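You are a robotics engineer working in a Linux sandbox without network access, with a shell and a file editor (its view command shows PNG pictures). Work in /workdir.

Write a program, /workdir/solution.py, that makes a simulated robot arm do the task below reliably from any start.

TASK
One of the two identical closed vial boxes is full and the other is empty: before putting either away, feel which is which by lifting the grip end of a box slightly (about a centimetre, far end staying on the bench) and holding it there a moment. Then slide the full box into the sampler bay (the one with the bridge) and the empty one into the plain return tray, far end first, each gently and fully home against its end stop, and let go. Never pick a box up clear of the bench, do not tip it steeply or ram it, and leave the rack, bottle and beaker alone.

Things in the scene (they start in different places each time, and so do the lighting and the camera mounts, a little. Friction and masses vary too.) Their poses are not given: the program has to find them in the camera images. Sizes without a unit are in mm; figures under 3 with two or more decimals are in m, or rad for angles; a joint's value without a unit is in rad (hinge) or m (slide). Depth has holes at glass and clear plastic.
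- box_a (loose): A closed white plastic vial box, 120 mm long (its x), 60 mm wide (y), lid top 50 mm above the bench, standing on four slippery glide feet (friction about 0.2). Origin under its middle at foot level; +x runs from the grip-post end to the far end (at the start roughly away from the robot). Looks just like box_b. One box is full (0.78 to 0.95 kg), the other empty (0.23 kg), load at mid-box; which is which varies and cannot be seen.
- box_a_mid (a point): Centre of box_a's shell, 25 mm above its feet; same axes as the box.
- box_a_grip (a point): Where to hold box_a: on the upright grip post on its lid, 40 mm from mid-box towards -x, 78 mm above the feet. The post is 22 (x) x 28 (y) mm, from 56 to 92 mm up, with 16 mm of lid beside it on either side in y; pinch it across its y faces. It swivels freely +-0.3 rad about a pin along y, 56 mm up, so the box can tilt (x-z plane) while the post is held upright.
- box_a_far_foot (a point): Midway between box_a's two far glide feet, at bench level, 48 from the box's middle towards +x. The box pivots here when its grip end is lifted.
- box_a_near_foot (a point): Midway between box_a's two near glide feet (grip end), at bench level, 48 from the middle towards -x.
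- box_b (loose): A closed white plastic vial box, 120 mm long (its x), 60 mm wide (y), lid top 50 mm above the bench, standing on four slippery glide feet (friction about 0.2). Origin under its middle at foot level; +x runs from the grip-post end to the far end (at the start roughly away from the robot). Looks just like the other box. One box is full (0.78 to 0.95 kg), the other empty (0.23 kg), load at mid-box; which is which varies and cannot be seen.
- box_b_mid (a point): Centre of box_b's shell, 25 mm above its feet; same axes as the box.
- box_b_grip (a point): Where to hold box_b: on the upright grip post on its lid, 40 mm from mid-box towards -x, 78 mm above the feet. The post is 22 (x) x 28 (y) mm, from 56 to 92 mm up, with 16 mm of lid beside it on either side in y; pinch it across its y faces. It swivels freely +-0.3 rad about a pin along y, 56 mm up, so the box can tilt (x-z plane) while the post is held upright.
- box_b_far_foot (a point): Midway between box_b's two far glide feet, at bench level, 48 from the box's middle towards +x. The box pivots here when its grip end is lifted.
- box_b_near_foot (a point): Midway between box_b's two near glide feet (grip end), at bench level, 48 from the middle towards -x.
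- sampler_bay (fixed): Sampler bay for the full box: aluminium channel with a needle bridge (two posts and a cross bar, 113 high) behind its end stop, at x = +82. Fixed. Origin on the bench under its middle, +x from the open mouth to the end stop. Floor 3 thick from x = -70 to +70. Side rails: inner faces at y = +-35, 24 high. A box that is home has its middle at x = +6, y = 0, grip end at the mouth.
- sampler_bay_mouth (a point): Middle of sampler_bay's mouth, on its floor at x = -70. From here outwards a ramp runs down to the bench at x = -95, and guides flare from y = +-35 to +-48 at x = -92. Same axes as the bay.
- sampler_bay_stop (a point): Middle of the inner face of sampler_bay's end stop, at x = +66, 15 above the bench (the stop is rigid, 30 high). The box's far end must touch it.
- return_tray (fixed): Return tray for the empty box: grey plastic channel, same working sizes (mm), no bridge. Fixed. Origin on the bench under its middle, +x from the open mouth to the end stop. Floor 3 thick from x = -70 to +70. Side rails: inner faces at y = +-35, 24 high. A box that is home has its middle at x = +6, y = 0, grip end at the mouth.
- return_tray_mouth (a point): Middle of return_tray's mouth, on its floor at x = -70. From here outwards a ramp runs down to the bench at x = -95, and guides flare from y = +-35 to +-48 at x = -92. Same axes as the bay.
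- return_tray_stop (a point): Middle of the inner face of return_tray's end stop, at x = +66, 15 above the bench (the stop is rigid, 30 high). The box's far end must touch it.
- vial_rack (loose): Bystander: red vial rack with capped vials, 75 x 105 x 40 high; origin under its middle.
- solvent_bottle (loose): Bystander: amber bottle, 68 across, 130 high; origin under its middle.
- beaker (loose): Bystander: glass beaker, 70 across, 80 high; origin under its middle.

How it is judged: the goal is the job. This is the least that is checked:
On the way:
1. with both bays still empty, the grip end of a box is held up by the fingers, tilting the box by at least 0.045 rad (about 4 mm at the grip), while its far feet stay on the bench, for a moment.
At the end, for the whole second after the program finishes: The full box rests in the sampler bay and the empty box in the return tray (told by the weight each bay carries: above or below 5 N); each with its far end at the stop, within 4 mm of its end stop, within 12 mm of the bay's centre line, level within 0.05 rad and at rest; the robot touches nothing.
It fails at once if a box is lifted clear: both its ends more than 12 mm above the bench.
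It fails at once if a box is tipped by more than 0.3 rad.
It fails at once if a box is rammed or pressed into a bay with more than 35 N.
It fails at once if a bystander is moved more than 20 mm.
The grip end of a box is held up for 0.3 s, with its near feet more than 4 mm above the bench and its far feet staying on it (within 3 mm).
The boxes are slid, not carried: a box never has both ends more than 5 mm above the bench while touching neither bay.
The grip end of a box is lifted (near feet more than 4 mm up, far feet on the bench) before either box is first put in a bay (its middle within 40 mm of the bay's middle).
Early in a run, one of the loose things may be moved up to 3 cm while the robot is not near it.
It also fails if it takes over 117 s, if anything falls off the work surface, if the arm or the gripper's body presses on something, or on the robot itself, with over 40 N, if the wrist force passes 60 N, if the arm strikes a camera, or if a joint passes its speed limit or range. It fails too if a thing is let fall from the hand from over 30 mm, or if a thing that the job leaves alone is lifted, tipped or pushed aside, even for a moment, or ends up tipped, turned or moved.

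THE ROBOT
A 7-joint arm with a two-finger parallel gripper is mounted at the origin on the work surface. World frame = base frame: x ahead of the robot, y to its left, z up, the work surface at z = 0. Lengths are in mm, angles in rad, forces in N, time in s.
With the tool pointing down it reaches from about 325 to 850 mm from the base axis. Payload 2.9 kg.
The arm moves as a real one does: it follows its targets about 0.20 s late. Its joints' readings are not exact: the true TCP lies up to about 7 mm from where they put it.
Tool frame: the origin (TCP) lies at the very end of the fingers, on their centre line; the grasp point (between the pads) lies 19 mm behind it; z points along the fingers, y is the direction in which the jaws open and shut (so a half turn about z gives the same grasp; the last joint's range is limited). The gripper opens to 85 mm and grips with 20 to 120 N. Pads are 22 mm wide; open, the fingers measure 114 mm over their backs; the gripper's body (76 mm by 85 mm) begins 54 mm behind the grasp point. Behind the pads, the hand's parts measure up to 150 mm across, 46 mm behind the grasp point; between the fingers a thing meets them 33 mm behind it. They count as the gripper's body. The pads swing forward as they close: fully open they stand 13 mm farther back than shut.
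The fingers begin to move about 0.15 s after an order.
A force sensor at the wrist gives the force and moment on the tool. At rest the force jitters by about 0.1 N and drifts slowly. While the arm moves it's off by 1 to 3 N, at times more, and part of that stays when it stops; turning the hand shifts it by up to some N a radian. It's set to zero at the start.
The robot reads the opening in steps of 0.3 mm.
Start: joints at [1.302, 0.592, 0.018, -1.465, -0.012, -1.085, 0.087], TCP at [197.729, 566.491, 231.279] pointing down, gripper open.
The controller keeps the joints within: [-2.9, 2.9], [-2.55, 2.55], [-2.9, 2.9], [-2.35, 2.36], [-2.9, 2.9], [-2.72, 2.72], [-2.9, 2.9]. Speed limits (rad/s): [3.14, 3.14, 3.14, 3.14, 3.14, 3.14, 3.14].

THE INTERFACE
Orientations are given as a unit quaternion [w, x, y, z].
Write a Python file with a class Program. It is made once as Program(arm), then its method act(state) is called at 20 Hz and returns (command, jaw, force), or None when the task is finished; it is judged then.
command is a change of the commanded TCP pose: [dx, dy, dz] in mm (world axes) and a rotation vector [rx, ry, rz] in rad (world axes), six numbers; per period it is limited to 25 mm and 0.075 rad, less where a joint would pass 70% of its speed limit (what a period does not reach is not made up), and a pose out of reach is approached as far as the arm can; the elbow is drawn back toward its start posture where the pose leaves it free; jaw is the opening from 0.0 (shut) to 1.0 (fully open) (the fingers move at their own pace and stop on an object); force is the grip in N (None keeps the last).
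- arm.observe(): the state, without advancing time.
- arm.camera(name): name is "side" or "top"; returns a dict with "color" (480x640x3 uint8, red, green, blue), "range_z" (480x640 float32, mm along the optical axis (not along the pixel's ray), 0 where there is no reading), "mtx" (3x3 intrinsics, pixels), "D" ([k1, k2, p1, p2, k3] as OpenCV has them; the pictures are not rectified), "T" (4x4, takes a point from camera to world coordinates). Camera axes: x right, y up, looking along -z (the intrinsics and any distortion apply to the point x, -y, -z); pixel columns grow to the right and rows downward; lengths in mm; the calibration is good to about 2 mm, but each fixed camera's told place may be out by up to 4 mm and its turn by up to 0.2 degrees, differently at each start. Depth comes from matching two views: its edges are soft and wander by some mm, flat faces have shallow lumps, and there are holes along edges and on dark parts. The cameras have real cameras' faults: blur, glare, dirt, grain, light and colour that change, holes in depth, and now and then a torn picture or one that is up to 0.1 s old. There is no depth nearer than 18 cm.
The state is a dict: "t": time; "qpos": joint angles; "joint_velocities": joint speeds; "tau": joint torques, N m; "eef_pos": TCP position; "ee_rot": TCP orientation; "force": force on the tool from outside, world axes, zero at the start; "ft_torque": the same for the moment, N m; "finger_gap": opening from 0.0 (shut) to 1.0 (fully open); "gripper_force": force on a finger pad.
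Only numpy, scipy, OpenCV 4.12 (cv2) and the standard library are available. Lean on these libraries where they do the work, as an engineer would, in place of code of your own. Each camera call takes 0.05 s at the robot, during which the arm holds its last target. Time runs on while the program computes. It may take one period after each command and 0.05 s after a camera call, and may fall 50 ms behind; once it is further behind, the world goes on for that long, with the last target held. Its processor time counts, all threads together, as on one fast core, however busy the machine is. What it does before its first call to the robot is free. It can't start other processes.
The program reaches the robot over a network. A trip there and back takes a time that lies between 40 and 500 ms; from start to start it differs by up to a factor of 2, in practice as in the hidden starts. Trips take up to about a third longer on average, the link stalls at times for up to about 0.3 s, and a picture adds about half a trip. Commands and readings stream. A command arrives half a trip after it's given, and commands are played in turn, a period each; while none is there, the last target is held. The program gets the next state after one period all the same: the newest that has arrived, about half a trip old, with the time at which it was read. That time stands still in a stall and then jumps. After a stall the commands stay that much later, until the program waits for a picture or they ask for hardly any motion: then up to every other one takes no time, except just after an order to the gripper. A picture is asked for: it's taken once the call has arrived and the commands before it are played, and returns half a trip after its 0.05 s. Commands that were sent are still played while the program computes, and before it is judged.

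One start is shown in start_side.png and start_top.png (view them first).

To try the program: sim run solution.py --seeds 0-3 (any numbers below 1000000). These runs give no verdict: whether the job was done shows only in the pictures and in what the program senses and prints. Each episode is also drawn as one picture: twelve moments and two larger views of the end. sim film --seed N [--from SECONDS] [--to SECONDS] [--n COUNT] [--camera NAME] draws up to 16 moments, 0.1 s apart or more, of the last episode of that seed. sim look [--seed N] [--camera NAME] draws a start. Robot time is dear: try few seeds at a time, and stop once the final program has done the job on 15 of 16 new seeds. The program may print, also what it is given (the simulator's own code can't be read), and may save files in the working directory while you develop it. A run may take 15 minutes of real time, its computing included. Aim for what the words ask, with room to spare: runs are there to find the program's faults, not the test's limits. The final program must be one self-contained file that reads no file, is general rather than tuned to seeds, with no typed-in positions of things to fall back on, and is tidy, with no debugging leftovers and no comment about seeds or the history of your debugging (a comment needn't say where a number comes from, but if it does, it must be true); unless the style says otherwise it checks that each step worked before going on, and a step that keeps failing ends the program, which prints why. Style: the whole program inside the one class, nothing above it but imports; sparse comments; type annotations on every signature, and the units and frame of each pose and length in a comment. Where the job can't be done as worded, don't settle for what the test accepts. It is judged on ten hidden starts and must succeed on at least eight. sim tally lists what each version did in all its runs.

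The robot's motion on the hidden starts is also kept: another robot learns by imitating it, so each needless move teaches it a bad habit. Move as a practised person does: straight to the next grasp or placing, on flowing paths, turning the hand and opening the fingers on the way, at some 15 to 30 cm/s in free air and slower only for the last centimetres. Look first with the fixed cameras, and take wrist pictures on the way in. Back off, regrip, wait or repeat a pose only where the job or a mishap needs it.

View /workdir/start_side.png

View /workdir/start_top.png

```bash
cd /workdir; ls -la; sim --help; sim run --help; sim look --help; sim film --help; nproc; python3 -c "import cv2,scipy,numpy;print(cv2.__version__,scipy.__version__,numpy.__version__)"; python3 -c "import matplotlib"
```

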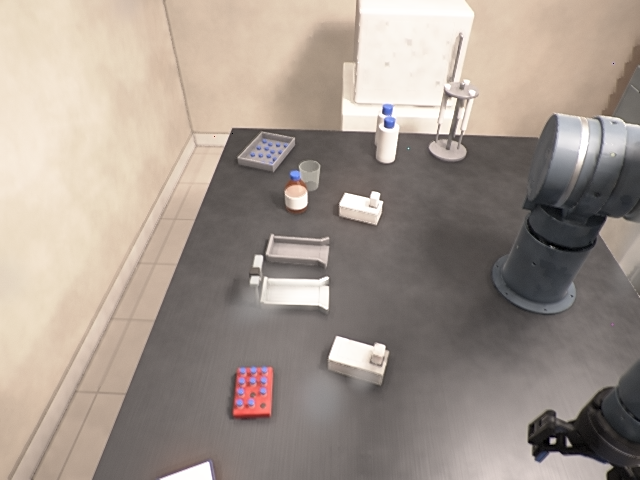

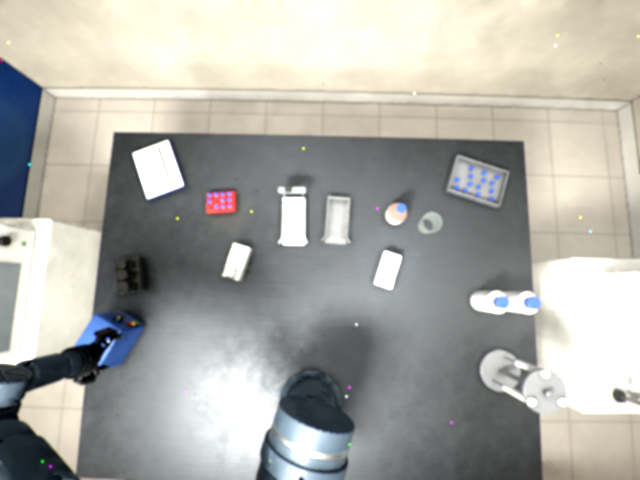

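```text
total 668
drwxr-xr-x  3 agent agent   4096 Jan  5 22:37 .
drwxr-xr-x 23 root  root    4096 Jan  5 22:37 ..
drwxr-xr-x  2 agent agent   4096 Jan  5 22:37 pics
-rw-r--r--  1 agent agent 343251 Jan  1  1970 start_side.png
-rw-r--r--  1 agent agent 325533 Jan  1  1970 start_top.png
usage: sim [-h] {run,look,film,tally} ...

positional arguments:
  {run,look,film,tally}

options:
  -h, --help            show this help message and exit
usage: sim run [-h] [--seeds SEEDS] [--film] program

positional arguments:
  program

options:
  -h, --help     show this help message and exit
  --seeds SEEDS
  --film
usage: sim look [-h] [--seed SEED] [--camera CAMERA]

options:
  -h, --help       show this help message and exit
  --seed SEED
  --camera CAMERA
usage: sim film [-h] [--seed SEED] [--from START] [--to STOP] [--n N]
                [--camera CAMERA]

options:
  -h, --help       show this help message and exit
  --seed SEED
  --from START
  --to STOP
  --n N
  --camera CAMERA
4
4.12.0 1.16.1 2.3.5
Traceback (most recent call last):
  File "<string>", line 1, in <module>
    import matplotlib
ModuleNotFoundError: No module named 'matplotlib'
```

```bash
cd /workdir; mkdir -p data; cat > cap.py <<'E'
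import numpy as np, pickle, time, os
class Program:
    def __init__(self, arm):
        self.arm=arm
    def act(self, s):
        out={'s':s,'side':[],'top':[],'ts':[]}
        for i in range(3):
            for n in ('side','top'):
                out[n].append(self.arm.camera(n)); out['ts'].append(self.arm.observe()['t'])
        k=len(os.listdir('/workdir/data'))
        name='/workdir/data/c_%08.3f.pkl'%(abs(out['side'][0]['T'][0][3]))
        pickle.dump(out,open(name,'wb'))
        print(name,out['ts'],s)
        return None
E
time sim run cap.py --seeds 0-7; ls data pics
```

```text
seed 0: ran (3.32 s)
  peaks (forces smoothed over 0.04 s; joint_speed as a share of its limit): {'wrist_N': 0.15, 'joint_speed': 0.0}
  printed:
    /workdir/data/c_0534.748.pkl [0.2417, 0.6, 0.9083, 1.2667, 1.5417, 1.9167] {'t': 0.0, 'qpos': array([ 1.30160251,  0.59201102,  0.01994823, -1.47126916, -0.0105177 ,
           -1.08487536,  0.08721023]), 'joint_velocities': array([-0.00835938, -0.00217066, -0.00652519,  0.00019975,  0.00020286,
            0.00494992,  0.00058497]), 'tau': array([-8.10585789e-03, -1.26780541e+02, -7.00264472e+00,  2.25447924e+01,
           -1.76570090e+00, -4.21206285e-02,  8.58559414e-03]), 'eef_pos': array([195.65713714, 563.71696061, 228.89418303]), 'ee_rot': array([ 0.00137731,  0.81505985,  0.57936708, -0.00305515]), 'force': array([0., 0., 0.]), 'ft_torque': array([-0.00179746, -0.00116266, -0.00270366]), 'gripper_force': 0.0, 'finger_gap': 1.0014754098360654}
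seed 1: ran (3.57 s)
  peaks (forces smoothed over 0.04 s; joint_speed as a share of its limit): {'wrist_N': 0.15, 'joint_speed': 0.0}
  printed:
    /workdir/data/c_0534.259.pkl [0.2583, 0.6417, 1.0083, 1.375, 1.7833, 2.15] {'t': 0.0, 'qpos': array([ 1.30160905,  0.59201702,  0.01993911, -1.47127568, -0.01051585,
           -1.08485805,  0.08719729]), 'joint_velocities': array([-0.00788978, -0.00097803, -0.00039827,  0.00297792,  0.00060598,
            0.0025123 ,  0.00150501]), 'tau': array([-6.87119343e-03, -1.26771354e+02, -6.99822816e+00,  2.25557286e+01,
           -1.75751717e+00, -3.85921476e-02,  8.44174923e-03]), 'eef_pos': array([195.65797853, 563.71755789, 228.889162  ]), 'ee_rot': array([ 0.00137702,  0.81505665,  0.57937159, -0.00305231]), 'force': array([0., 0., 0.]), 'ft_torque': array([ 0.002668  , -0.00610427,  0.00180601]), 'gripper_force': 0.0, 'finger_gap': 1.0014754098360654}
seed 2: ran (3.03 s)
  peaks (forces smoothed over 0.04 s; joint_speed as a share of its limit): {'wrist_N': 0.15, 'joint_speed': 0.0}
  printed:
    /workdir/data/c_0529.979.pkl [0.2583, 0.525, 0.7917, 1.0917, 1.3667, 1.6583] {'t': 0.0, 'qpos': array([ 1.30161786,  0.59201724,  0.01994332, -1.47126977, -0.01052297,
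           -1.0848528 ,  0.08720165]), 'joint_velocities': array([-0.00314611,  0.00030327, -0.00194106, -0.00214145,  0.00020954,
            0.00087371,  0.00051232]), 'tau': array([-8.27159626e-03, -1.26779786e+02, -7.01195897e+00,  2.25446922e+01,
           -1.76318400e+00, -4.14971147e-02, -1.35168120e-03]), 'eef_pos': array([195.65435693, 563.72501709, 228.89102083]), 'ee_rot': array([ 0.00137499,  0.81505341,  0.57937618, -0.00304683]), 'force': array([0., 0., 0.]), 'ft_torque': array([ 0.00067193,  0.00350549, -0.00190922]), 'gripper_force': 0.0, 'finger_gap': 1.0014754098360654}
seed 3: ran (3.26 s)
  peaks (forces smoothed over 0.04 s; joint_speed as a share of its limit): {'wrist_N': 0.15, 'joint_speed': 0.0}
  printed:
    /workdir/data/c_0514.339.pkl [0.25, 0.5667, 0.8667, 1.225, 1.5333, 1.85] {'t': 0.0, 'qpos': array([ 1.30161151,  0.59201606,  0.01993678, -1.47127052, -0.01050704,
           -1.0848615 ,  0.08720372]), 'joint_velocities': array([-4.82241260e-03,  9.37077784e-04, -4.49932827e-03, -1.39373650e-03,
           -1.34631007e-03, -1.87929935e-03,  9.35327043e-05]), 'tau': array([ 1.05568068e-03, -1.26775863e+02, -7.00716250e+00,  2.25363021e+01,
           -1.76342285e+00, -3.61647052e-02,  1.03591313e-02]), 'eef_pos': array([195.6554458 , 563.71936272, 228.89107199]), 'ee_rot': array([ 0.00137373,  0.81505957,  0.57936748, -0.00305338]), 'force': array([0., 0., 0.]), 'ft_torque': array([-0.00177567, -0.0024685 , -0.00377477]), 'gripper_force': 0.0, 'finger_gap': 1.0014754098360654}
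seed 4: ran (3.68 s)
  peaks (forces smoothed over 0.04 s; joint_speed as a share of its limit): {'wrist_N': 0.15, 'joint_speed': 0.0}
  printed:
    /workdir/data/c_0549.984.pkl [0.2583, 0.7167, 1.1333, 1.4917, 1.8917, 2.2417] {'t': 0.0, 'qpos': array([ 1.30161059,  0.59201729,  0.01994147, -1.47126527, -0.01051448,
           -1.08486194,  0.08718952]), 'joint_velocities': array([-6.07650056e-03, -2.26674585e-03, -5.33989787e-03,  9.57134826e-04,
           -1.14646257e-04, -5.68613665e-04,  8.52062735e-05]), 'tau': array([-4.97465446e-03, -1.26787221e+02, -7.01051976e+00,  2.25463770e+01,
           -1.76760217e+00, -2.94025160e-02, -3.57724924e-03]), 'eef_pos': array([195.65653304, 563.72258047, 228.89210731]), 'ee_rot': array([ 0.00137404,  0.81505361,  0.57937589, -0.00305073]), 'force': array([0., 0., 0.]), 'ft_torque': array([ 0.00701133, -0.00503583,  0.00752937]), 'gripper_force': 0.0, 'finger_gap': 1.0014754098360654}
seed 5: ran (3.23 s)
  peaks (forces smoothed over 0.04 s; joint_speed as a share of its limit): {'wrist_N': 0.15, 'joint_speed': 0.0}
  printed:
    /workdir/data/c_0518.384.pkl [0.4333, 0.6833, 0.9667, 1.25, 1.525, 1.8333] {'t': 0.0, 'qpos': array([ 1.301612  ,  0.59201035,  0.01993977, -1.4712805 , -0.01051324,
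           -1.08487017,  0.08718753]), 'joint_velocities': array([-6.72313813e-03, -3.68733240e-03, -2.88902612e-03,  1.49690605e-04,
            6.92274965e-05, -3.97562165e-03, -1.77671221e-03]), 'tau': array([-1.14274802e-03, -1.26789453e+02, -7.00209966e+00,  2.25320733e+01,
           -1.76926000e+00, -4.37787102e-02,  1.23347010e-02]), 'eef_pos': array([195.65367104, 563.71264195, 228.89135101]), 'ee_rot': array([ 0.00137937,  0.81505313,  0.57937651, -0.00305705]), 'force': array([0., 0., 0.]), 'ft_torque': array([-0.00059254,  0.00158604,  0.00254243]), 'gripper_force': 0.0, 'finger_gap': 1.0014754098360654}
seed 6: ran (3.43 s)
  peaks (forces smoothed over 0.04 s; joint_speed as a share of its limit): {'wrist_N': 0.15, 'joint_speed': 0.0}
  printed:
    /workdir/data/c_0535.720.pkl [0.175, 0.5667, 0.8667, 1.3833, 1.6917, 2.05] {'t': 0.0, 'qpos': array([ 1.30160192,  0.59200928,  0.01993953, -1.47127332, -0.01052514,
           -1.08485393,  0.08719886]), 'joint_velocities': array([-0.00493629, -0.00251815, -0.00489038,  0.00119467, -0.00069269,
           -0.00076482,  0.00038933]), 'tau': array([ 2.81643205e-03, -1.26771830e+02, -7.00225265e+00,  2.25464405e+01,
           -1.77331953e+00, -3.67879419e-02,  2.02751183e-03]), 'eef_pos': array([195.66570136, 563.71958746, 228.89509226]), 'ee_rot': array([ 0.00137551,  0.81505783,  0.57936998, -0.00304426]), 'force': array([0., 0., 0.]), 'ft_torque': array([0.00308459, 0.00112252, 0.00143065]), 'gripper_force': 0.0, 'finger_gap': 1.0014754098360654}
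seed 7: ran (4.11 s)
  peaks (forces smoothed over 0.04 s; joint_speed as a share of its limit): {'wrist_N': 0.15, 'joint_speed': 0.0}
  printed:
    /workdir/data/c_0516.796.pkl [0.4, 0.85, 1.275, 1.7167, 2.2333, 2.65] {'t': 0.0, 'qpos': array([ 1.30160432,  0.59201752,  0.01993814, -1.47128301, -0.01051443,
           -1.08486805,  0.08719851]), 'joint_velocities': array([-0.00500263, -0.00055877, -0.0012302 , -0.00164071, -0.00016292,
            0.00133104, -0.00111738]), 'tau': array([ 1.07451109e-02, -1.26786157e+02, -7.01753218e+00,  2.25549421e+01,
           -1.76827765e+00, -5.19976716e-02,  9.26082479e-03]), 'eef_pos': array([195.65879457, 563.70907615, 228.8864861 ]), 'ee_rot': array([ 0.00138251,  0.81505875,  0.57936858, -0.00305935]), 'force': array([0., 0., 0.]), 'ft_torque': array([-0.00376528,  0.00252155,  0.00683104]), 'gripper_force': 0.0, 'finger_gap': 1.0014754098360654}
8 run
data:
c_0514.339.pkl
c_0516.796.pkl
c_0518.384.pkl
c_0529.979.pkl
c_0534.259.pkl
c_0534.748.pkl
c_0535.720.pkl
c_0549.984.pkl

pics:

real	0m17.140s
user	0m0.030s
sys	0m0.004s
```

```bash
cd /workdir; i=0; for n in 0534.748 0534.259 0529.979 0514.339 0549.984 0518.384 0535.720 0516.796; do mv data/c_$n.pkl data/s$i.pkl; i=$((i+1)); done
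cat > util.py <<'E'
import numpy as np, cv2, pickle
def load(i): return pickle.load(open(f'/workdir/data/s{i}.pkl','rb'))
def cloud(c):
    u,v=np.meshgrid(np.arange(640.),np.arange(480.))
    n=cv2.undistortPoints(np.stack([u,v],-1).reshape(-1,1,2),np.array(c['mtx']),np.array(c['D'])).reshape(480,640,2)
    z=c['range_z']; P=np.stack([n[...,0]*z,-n[...,1]*z,-z],-1)
    T=np.array(c['T']); return P@T[:3,:3].T+T[:3,3], z>0
def proj(c,P):
    T=np.array(c['T']); q=(np.asarray(P,float).reshape(-1,3)-T[:3,3])@T[:3,:3]*[1,-1,-1]
    return cv2.projectPoints(q,np.zeros(3),np.zeros(3),np.array(c['mtx']),np.array(c['D']))[0].reshape(-1,2)
E
cat > v.py <<'E'
from util import *
np.set_printoptions(precision=3,suppress=True)
d=load(0)
for n in ('side','top'):
    c=d[n][0]; print(c['mtx'],c['D'],c['T'])
for n in ('side','top'):
    ims=[load(i)[n][0]['color'][...,::-1] for i in range(8)]
    cv2.imwrite(f'pics/all_{n}.png',np.vstack([np.hstack(ims[:3]),np.hstack(ims[3:6]),np.hstack(ims[6:]+ims[:1])]))
rows=[]
for n,(y0,y1,x0,x1) in (('side',(160,420,190,450)),('top',(110,370,190,450))):
    c=d[n][0]; P,ok=cloud(c)
    h=cv2.applyColorMap(np.clip((P[...,2]+15)*2.2,0,255).astype(np.uint8),cv2.COLORMAP_TURBO); h[~ok]=0
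    rows.append(np.hstack([cv2.resize(a[y0:y1,x0:x1],None,fx=3,fy=3,interpolation=cv2.INTER_NEAREST) for a in (c['color'][...,::-1],h)]))
cv2.imwrite('pics/h.png',np.vstack(rows))
E
python3 v.py
```

View /workdir/pics/all_side.png

View /workdir/pics/all_top.png

View /workdir/pics/h.png

```text
[[432.113   0.    324.153]
 [  0.    431.567 239.787]
 [  0.      0.      1.   ]] [-0.056  0.064  0.001  0.001 -0.021] [[ -0.997   0.059  -0.045 534.748]
 [ -0.073  -0.66    0.748 792.343]
 [  0.014   0.749   0.662 830.963]
 [  0.      0.      0.      1.   ]]
[[334.857   0.    323.786]
 [  0.    334.857 239.5  ]
 [  0.      0.      1.   ]] [-0.021  0.     0.     0.     0.   ] [[  -0.006    0.983   -0.182  376.57 ]
 [  -1.      -0.005    0.003  -60.644]
 [   0.002    0.182    0.983 1197.059]
 [   0.       0.       0.       1.   ]]
```

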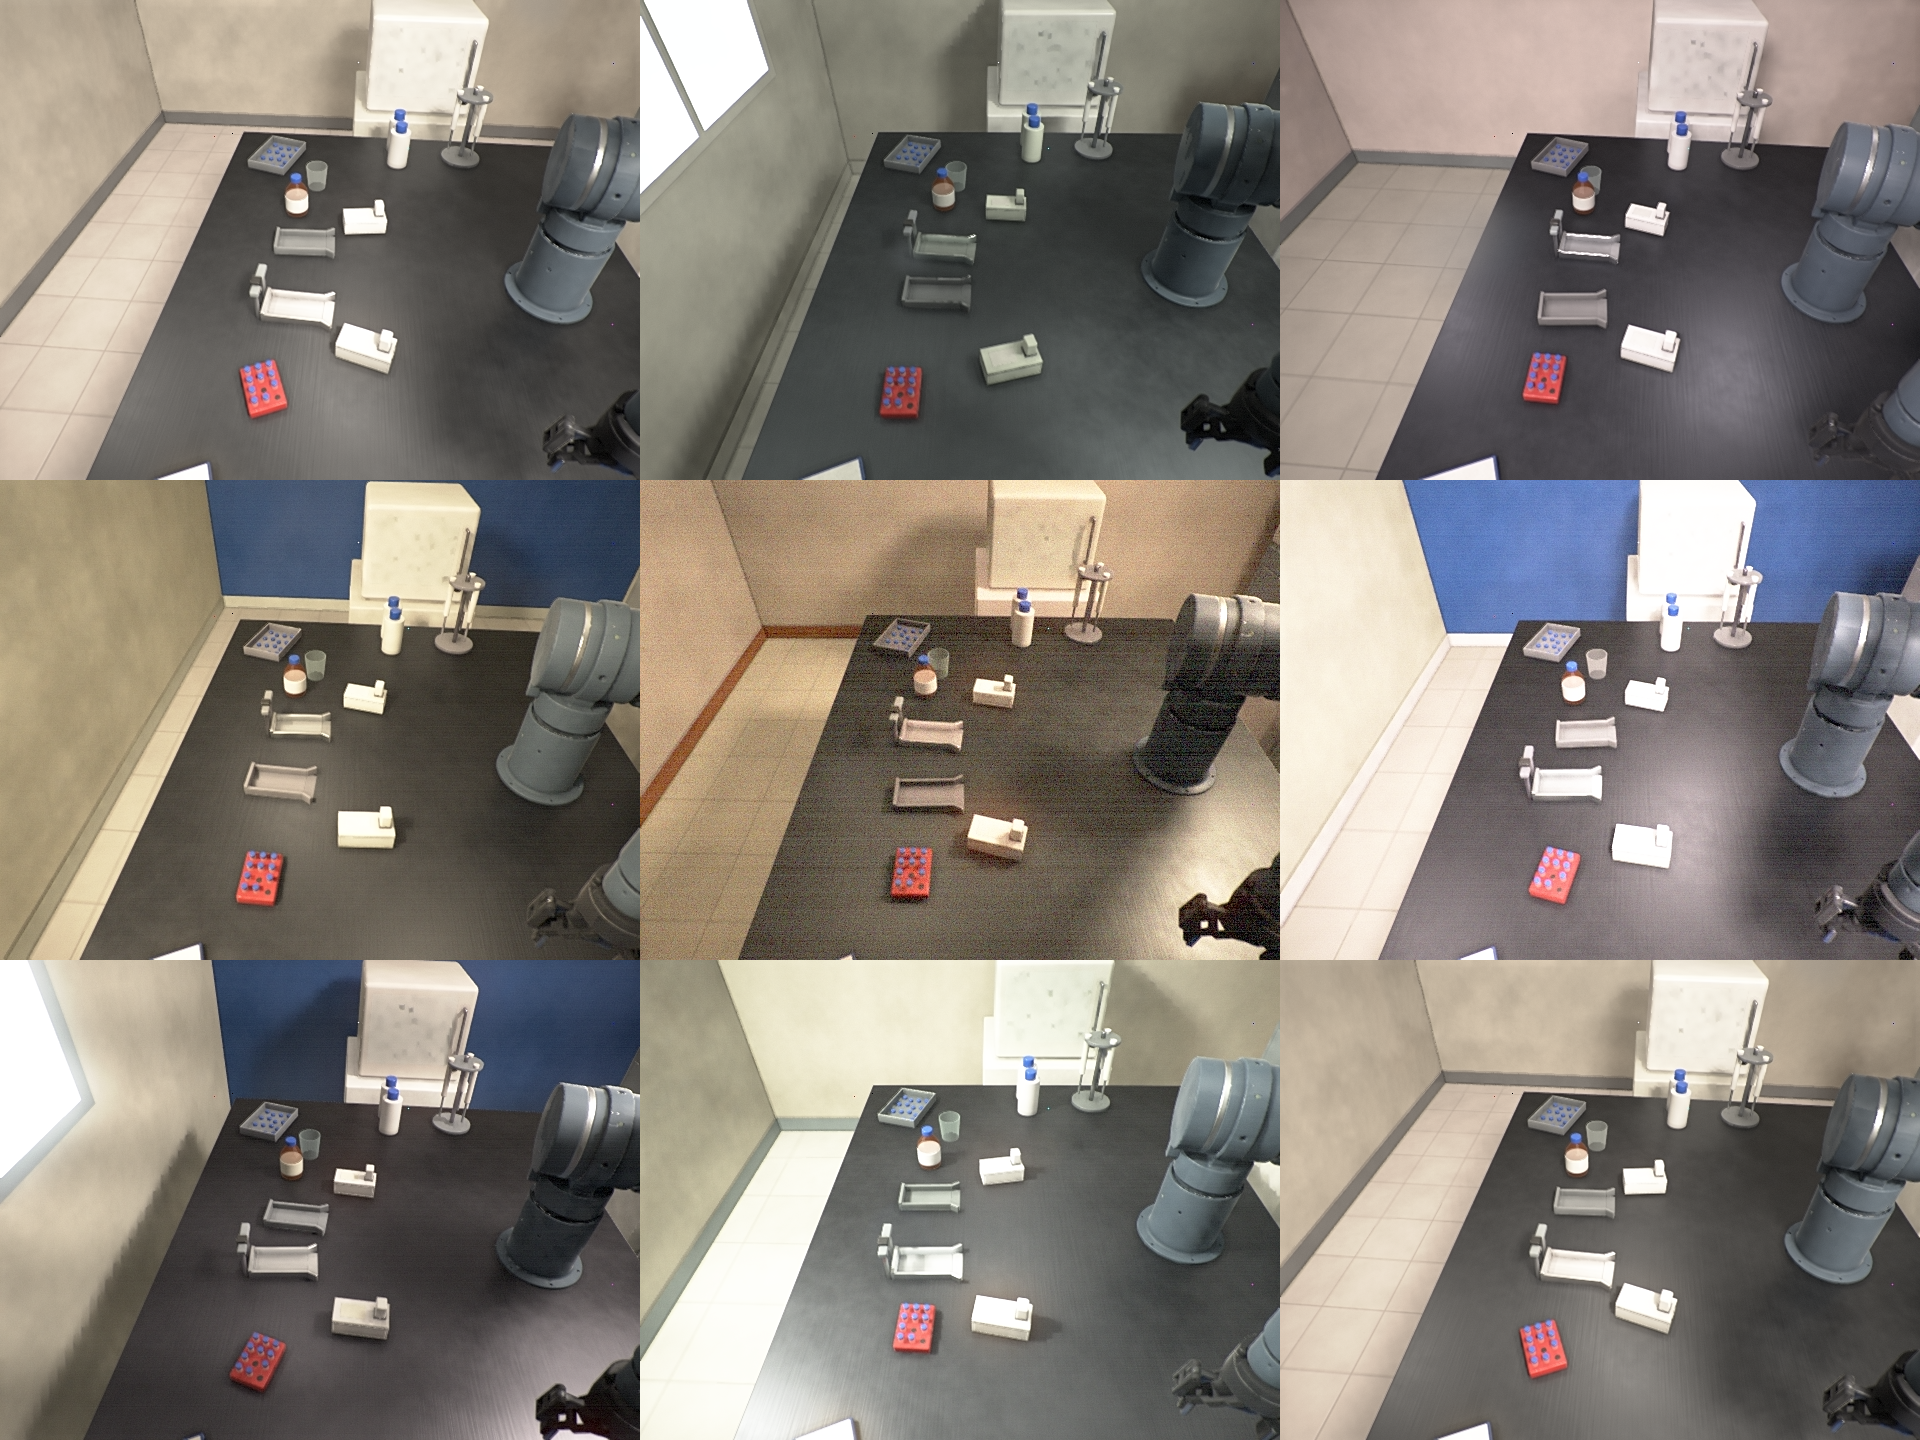

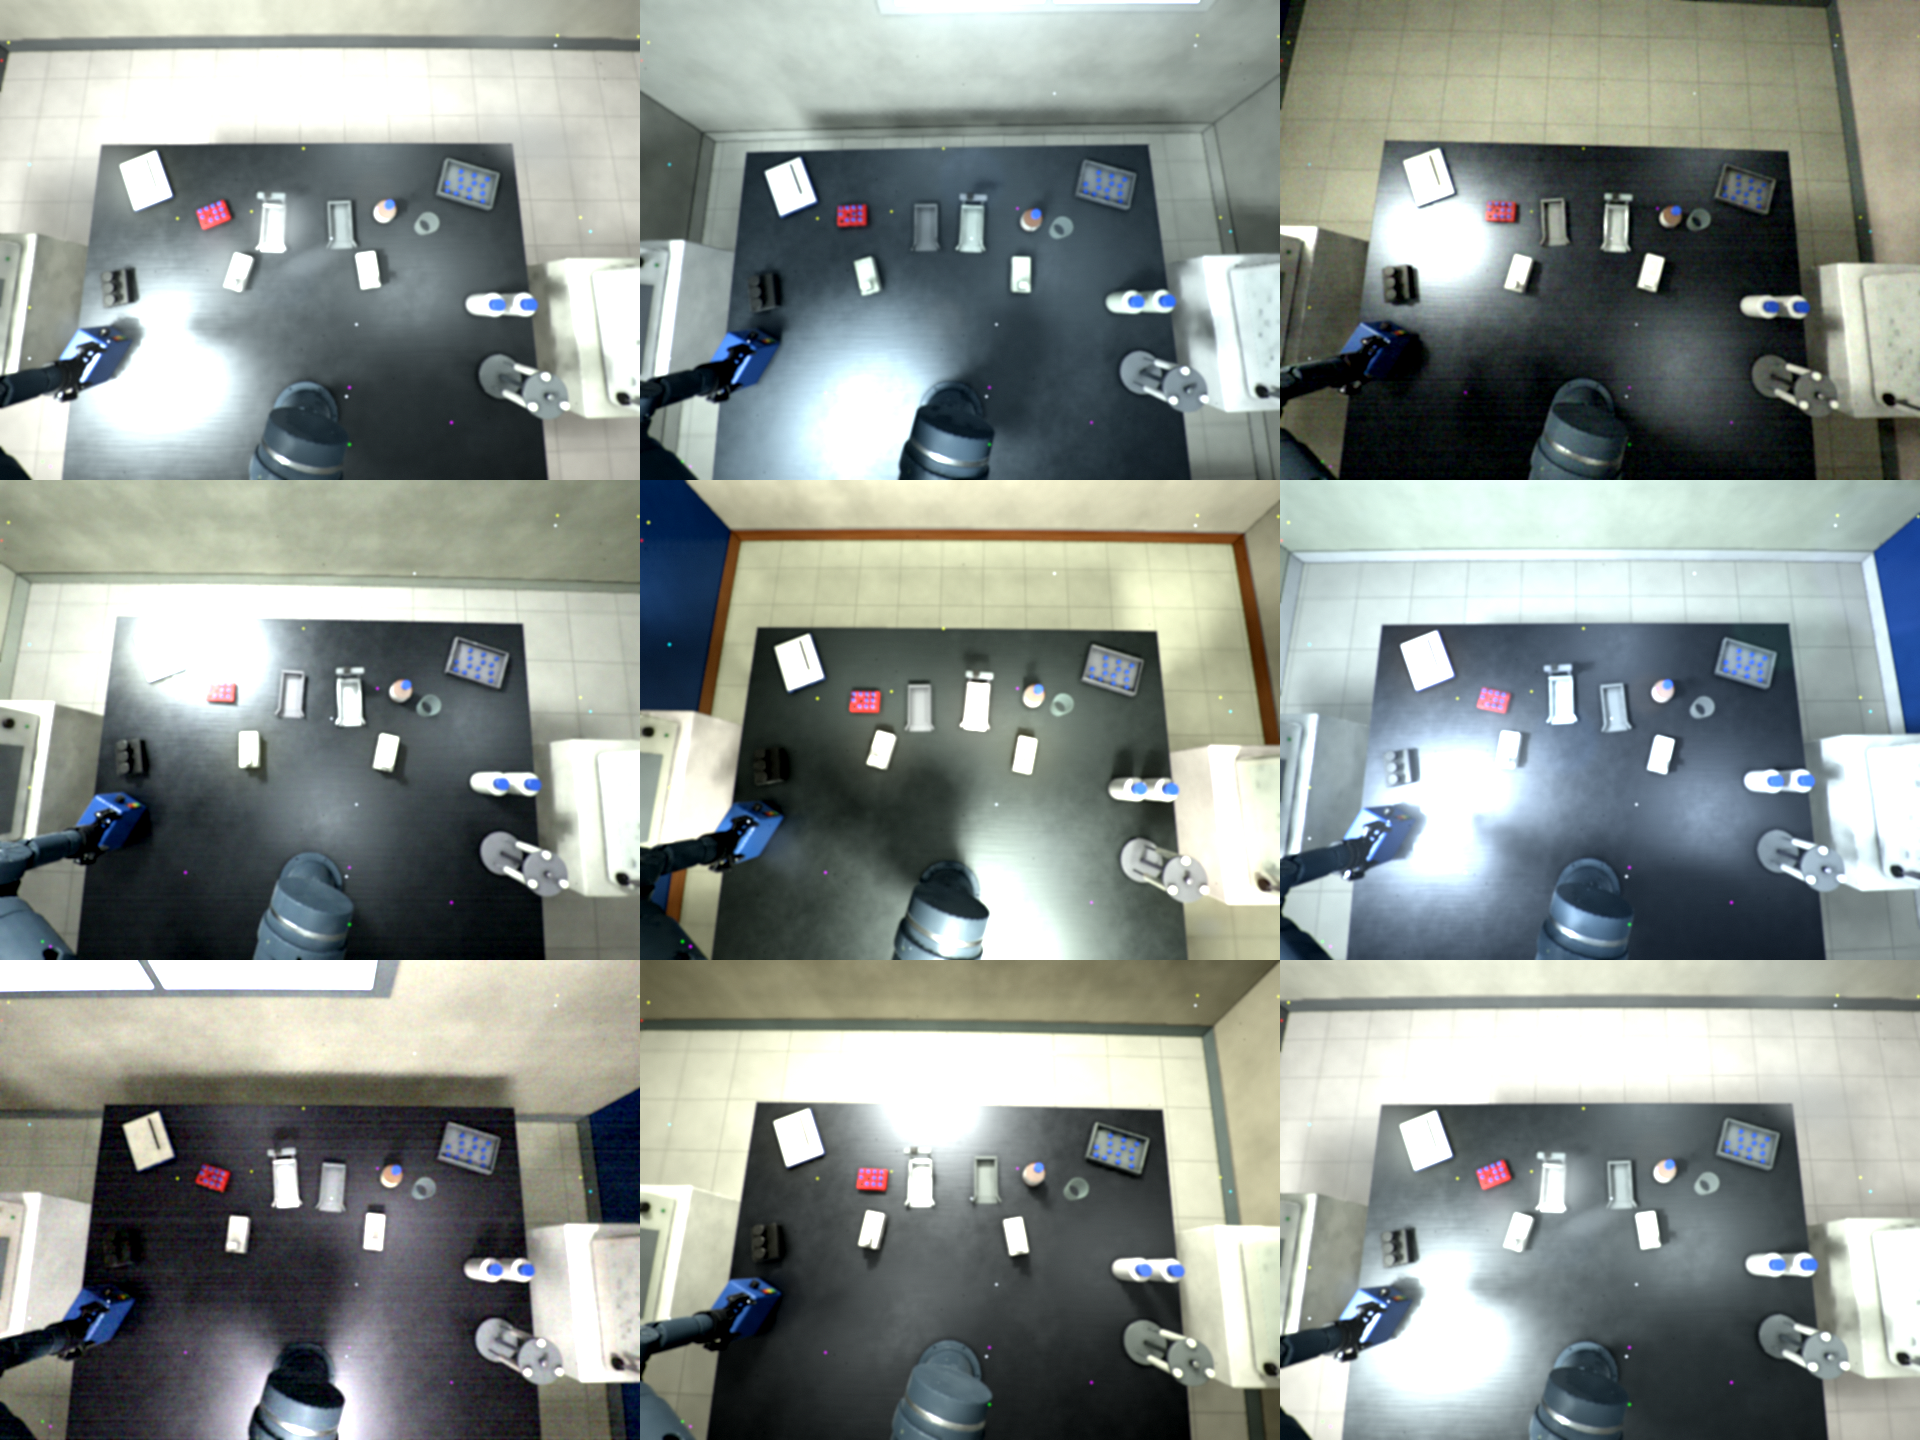

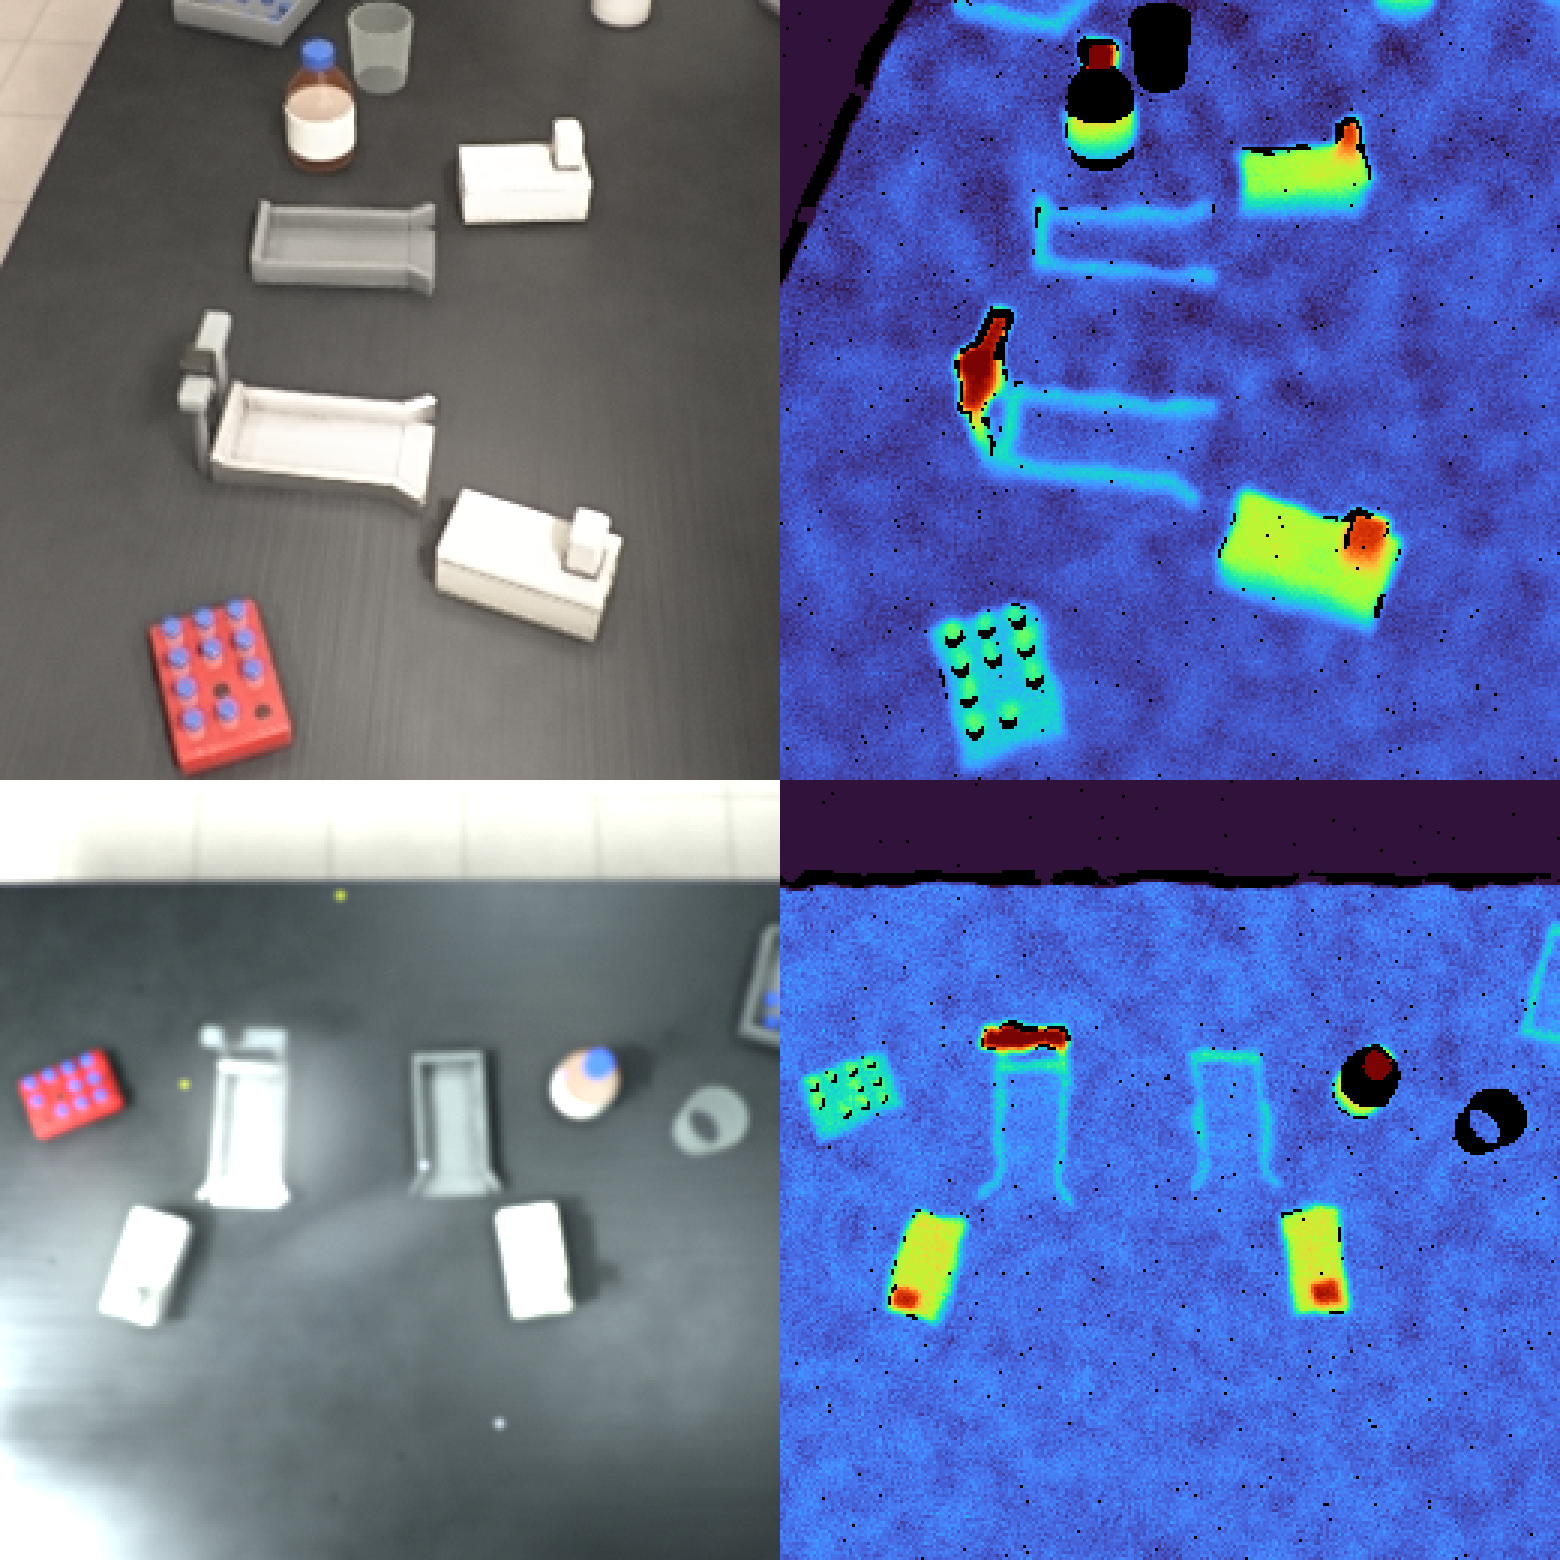

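```bash
cd /workdir; cat > v2.py <<'E'
from util import *
np.set_printoptions(precision=4,suppress=True)
for i in range(8):
  d=load(i)
  for n in ('side','top'):
    hs=[]
    for c in d[n]:
        P,ok=cloud(c); m=ok&(abs(P[...,2])<12)&(P[...,0]>250)&(P[...,0]<820)&(abs(P[...,1])<400)
        A=np.c_[P[m][:,0]-550,P[m][:,1],np.ones(m.sum())]; k=np.linalg.lstsq(A,P[m][:,2],rcond=None)[0]
        hs.append((P[...,2],m))
    mm=hs[0][1]&hs[2][1]
    print(i,n,k,(P[m][:,2]-A@k).std(),(hs[0][0]-hs[2][0])[mm].std()/1.414)
rows=[]
d=load(3)
for c in d['side']:
    P,ok=cloud(c)
    h=cv2.applyColorMap(np.clip((P[...,2]+15)*3.2,0,255).astype(np.uint8),cv2.COLORMAP_TURBO); h[~ok]=0
    rows.append(np.vstack([cv2.resize(a[190:380,230:410],None,fx=3.6,fy=3.6,interpolation=cv2.INTER_CUBIC) for a in (c['color'][...,::-1],h)]))
cv2.imwrite('pics/h.png',np.hstack(rows))
E
python3 v2.py
```

View /workdir/pics/h.png

```text
0 side [ 0.0002  0.0004 -4.2737] 3.599411204854699 1.9303933191159477
0 top [0.0014 0.0026 0.7268] 3.1050246233108085 2.5226433382455125
1 side [-0.0014 -0.0018  0.4837] 2.925679543767898 1.9737464407446283
1 top [0.0015 0.0038 1.3238] 3.144510030320362 2.5635229110537123
2 side [ 0.0052  0.0012 -0.27  ] 2.9561396679938694 2.0220497391706647
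2 top [ 0.0045 -0.0002  3.073 ] 3.0565593448282002 2.586419406670293
3 side [ 0.0029 -0.0044  3.3359] 2.5724440319069117 1.8494855385896247
3 top [-0.0001 -0.0015  8.444 ] 2.2471402809449135 2.1261956175042274
4 side [ 0.0014  0.0004 -4.3092] 3.6231239514703493 1.9832233258314198
4 top [ 0.0009 -0.0003  2.0679] 3.0812659911095013 2.606880809286868
5 side [ 0.004   0.0004 -1.9236] 3.15573940678096 1.969285867032751
5 top [0.0022 0.0011 1.9836] 3.090154322050854 2.568007018346125
6 side [ 0.0041 -0.0006  3.0425] 2.587812568822729 1.897146695718989
6 top [ 0.0021 -0.0029  4.7269] 2.9182988130071843 2.5112856840924156
7 side [ 0.0034 -0.0006 -3.8248] 3.470378049990994 1.9812969865158663
7 top [ 0.0037 -0.0003  1.4629] 3.1318349511279426 2.5657797592618965
```

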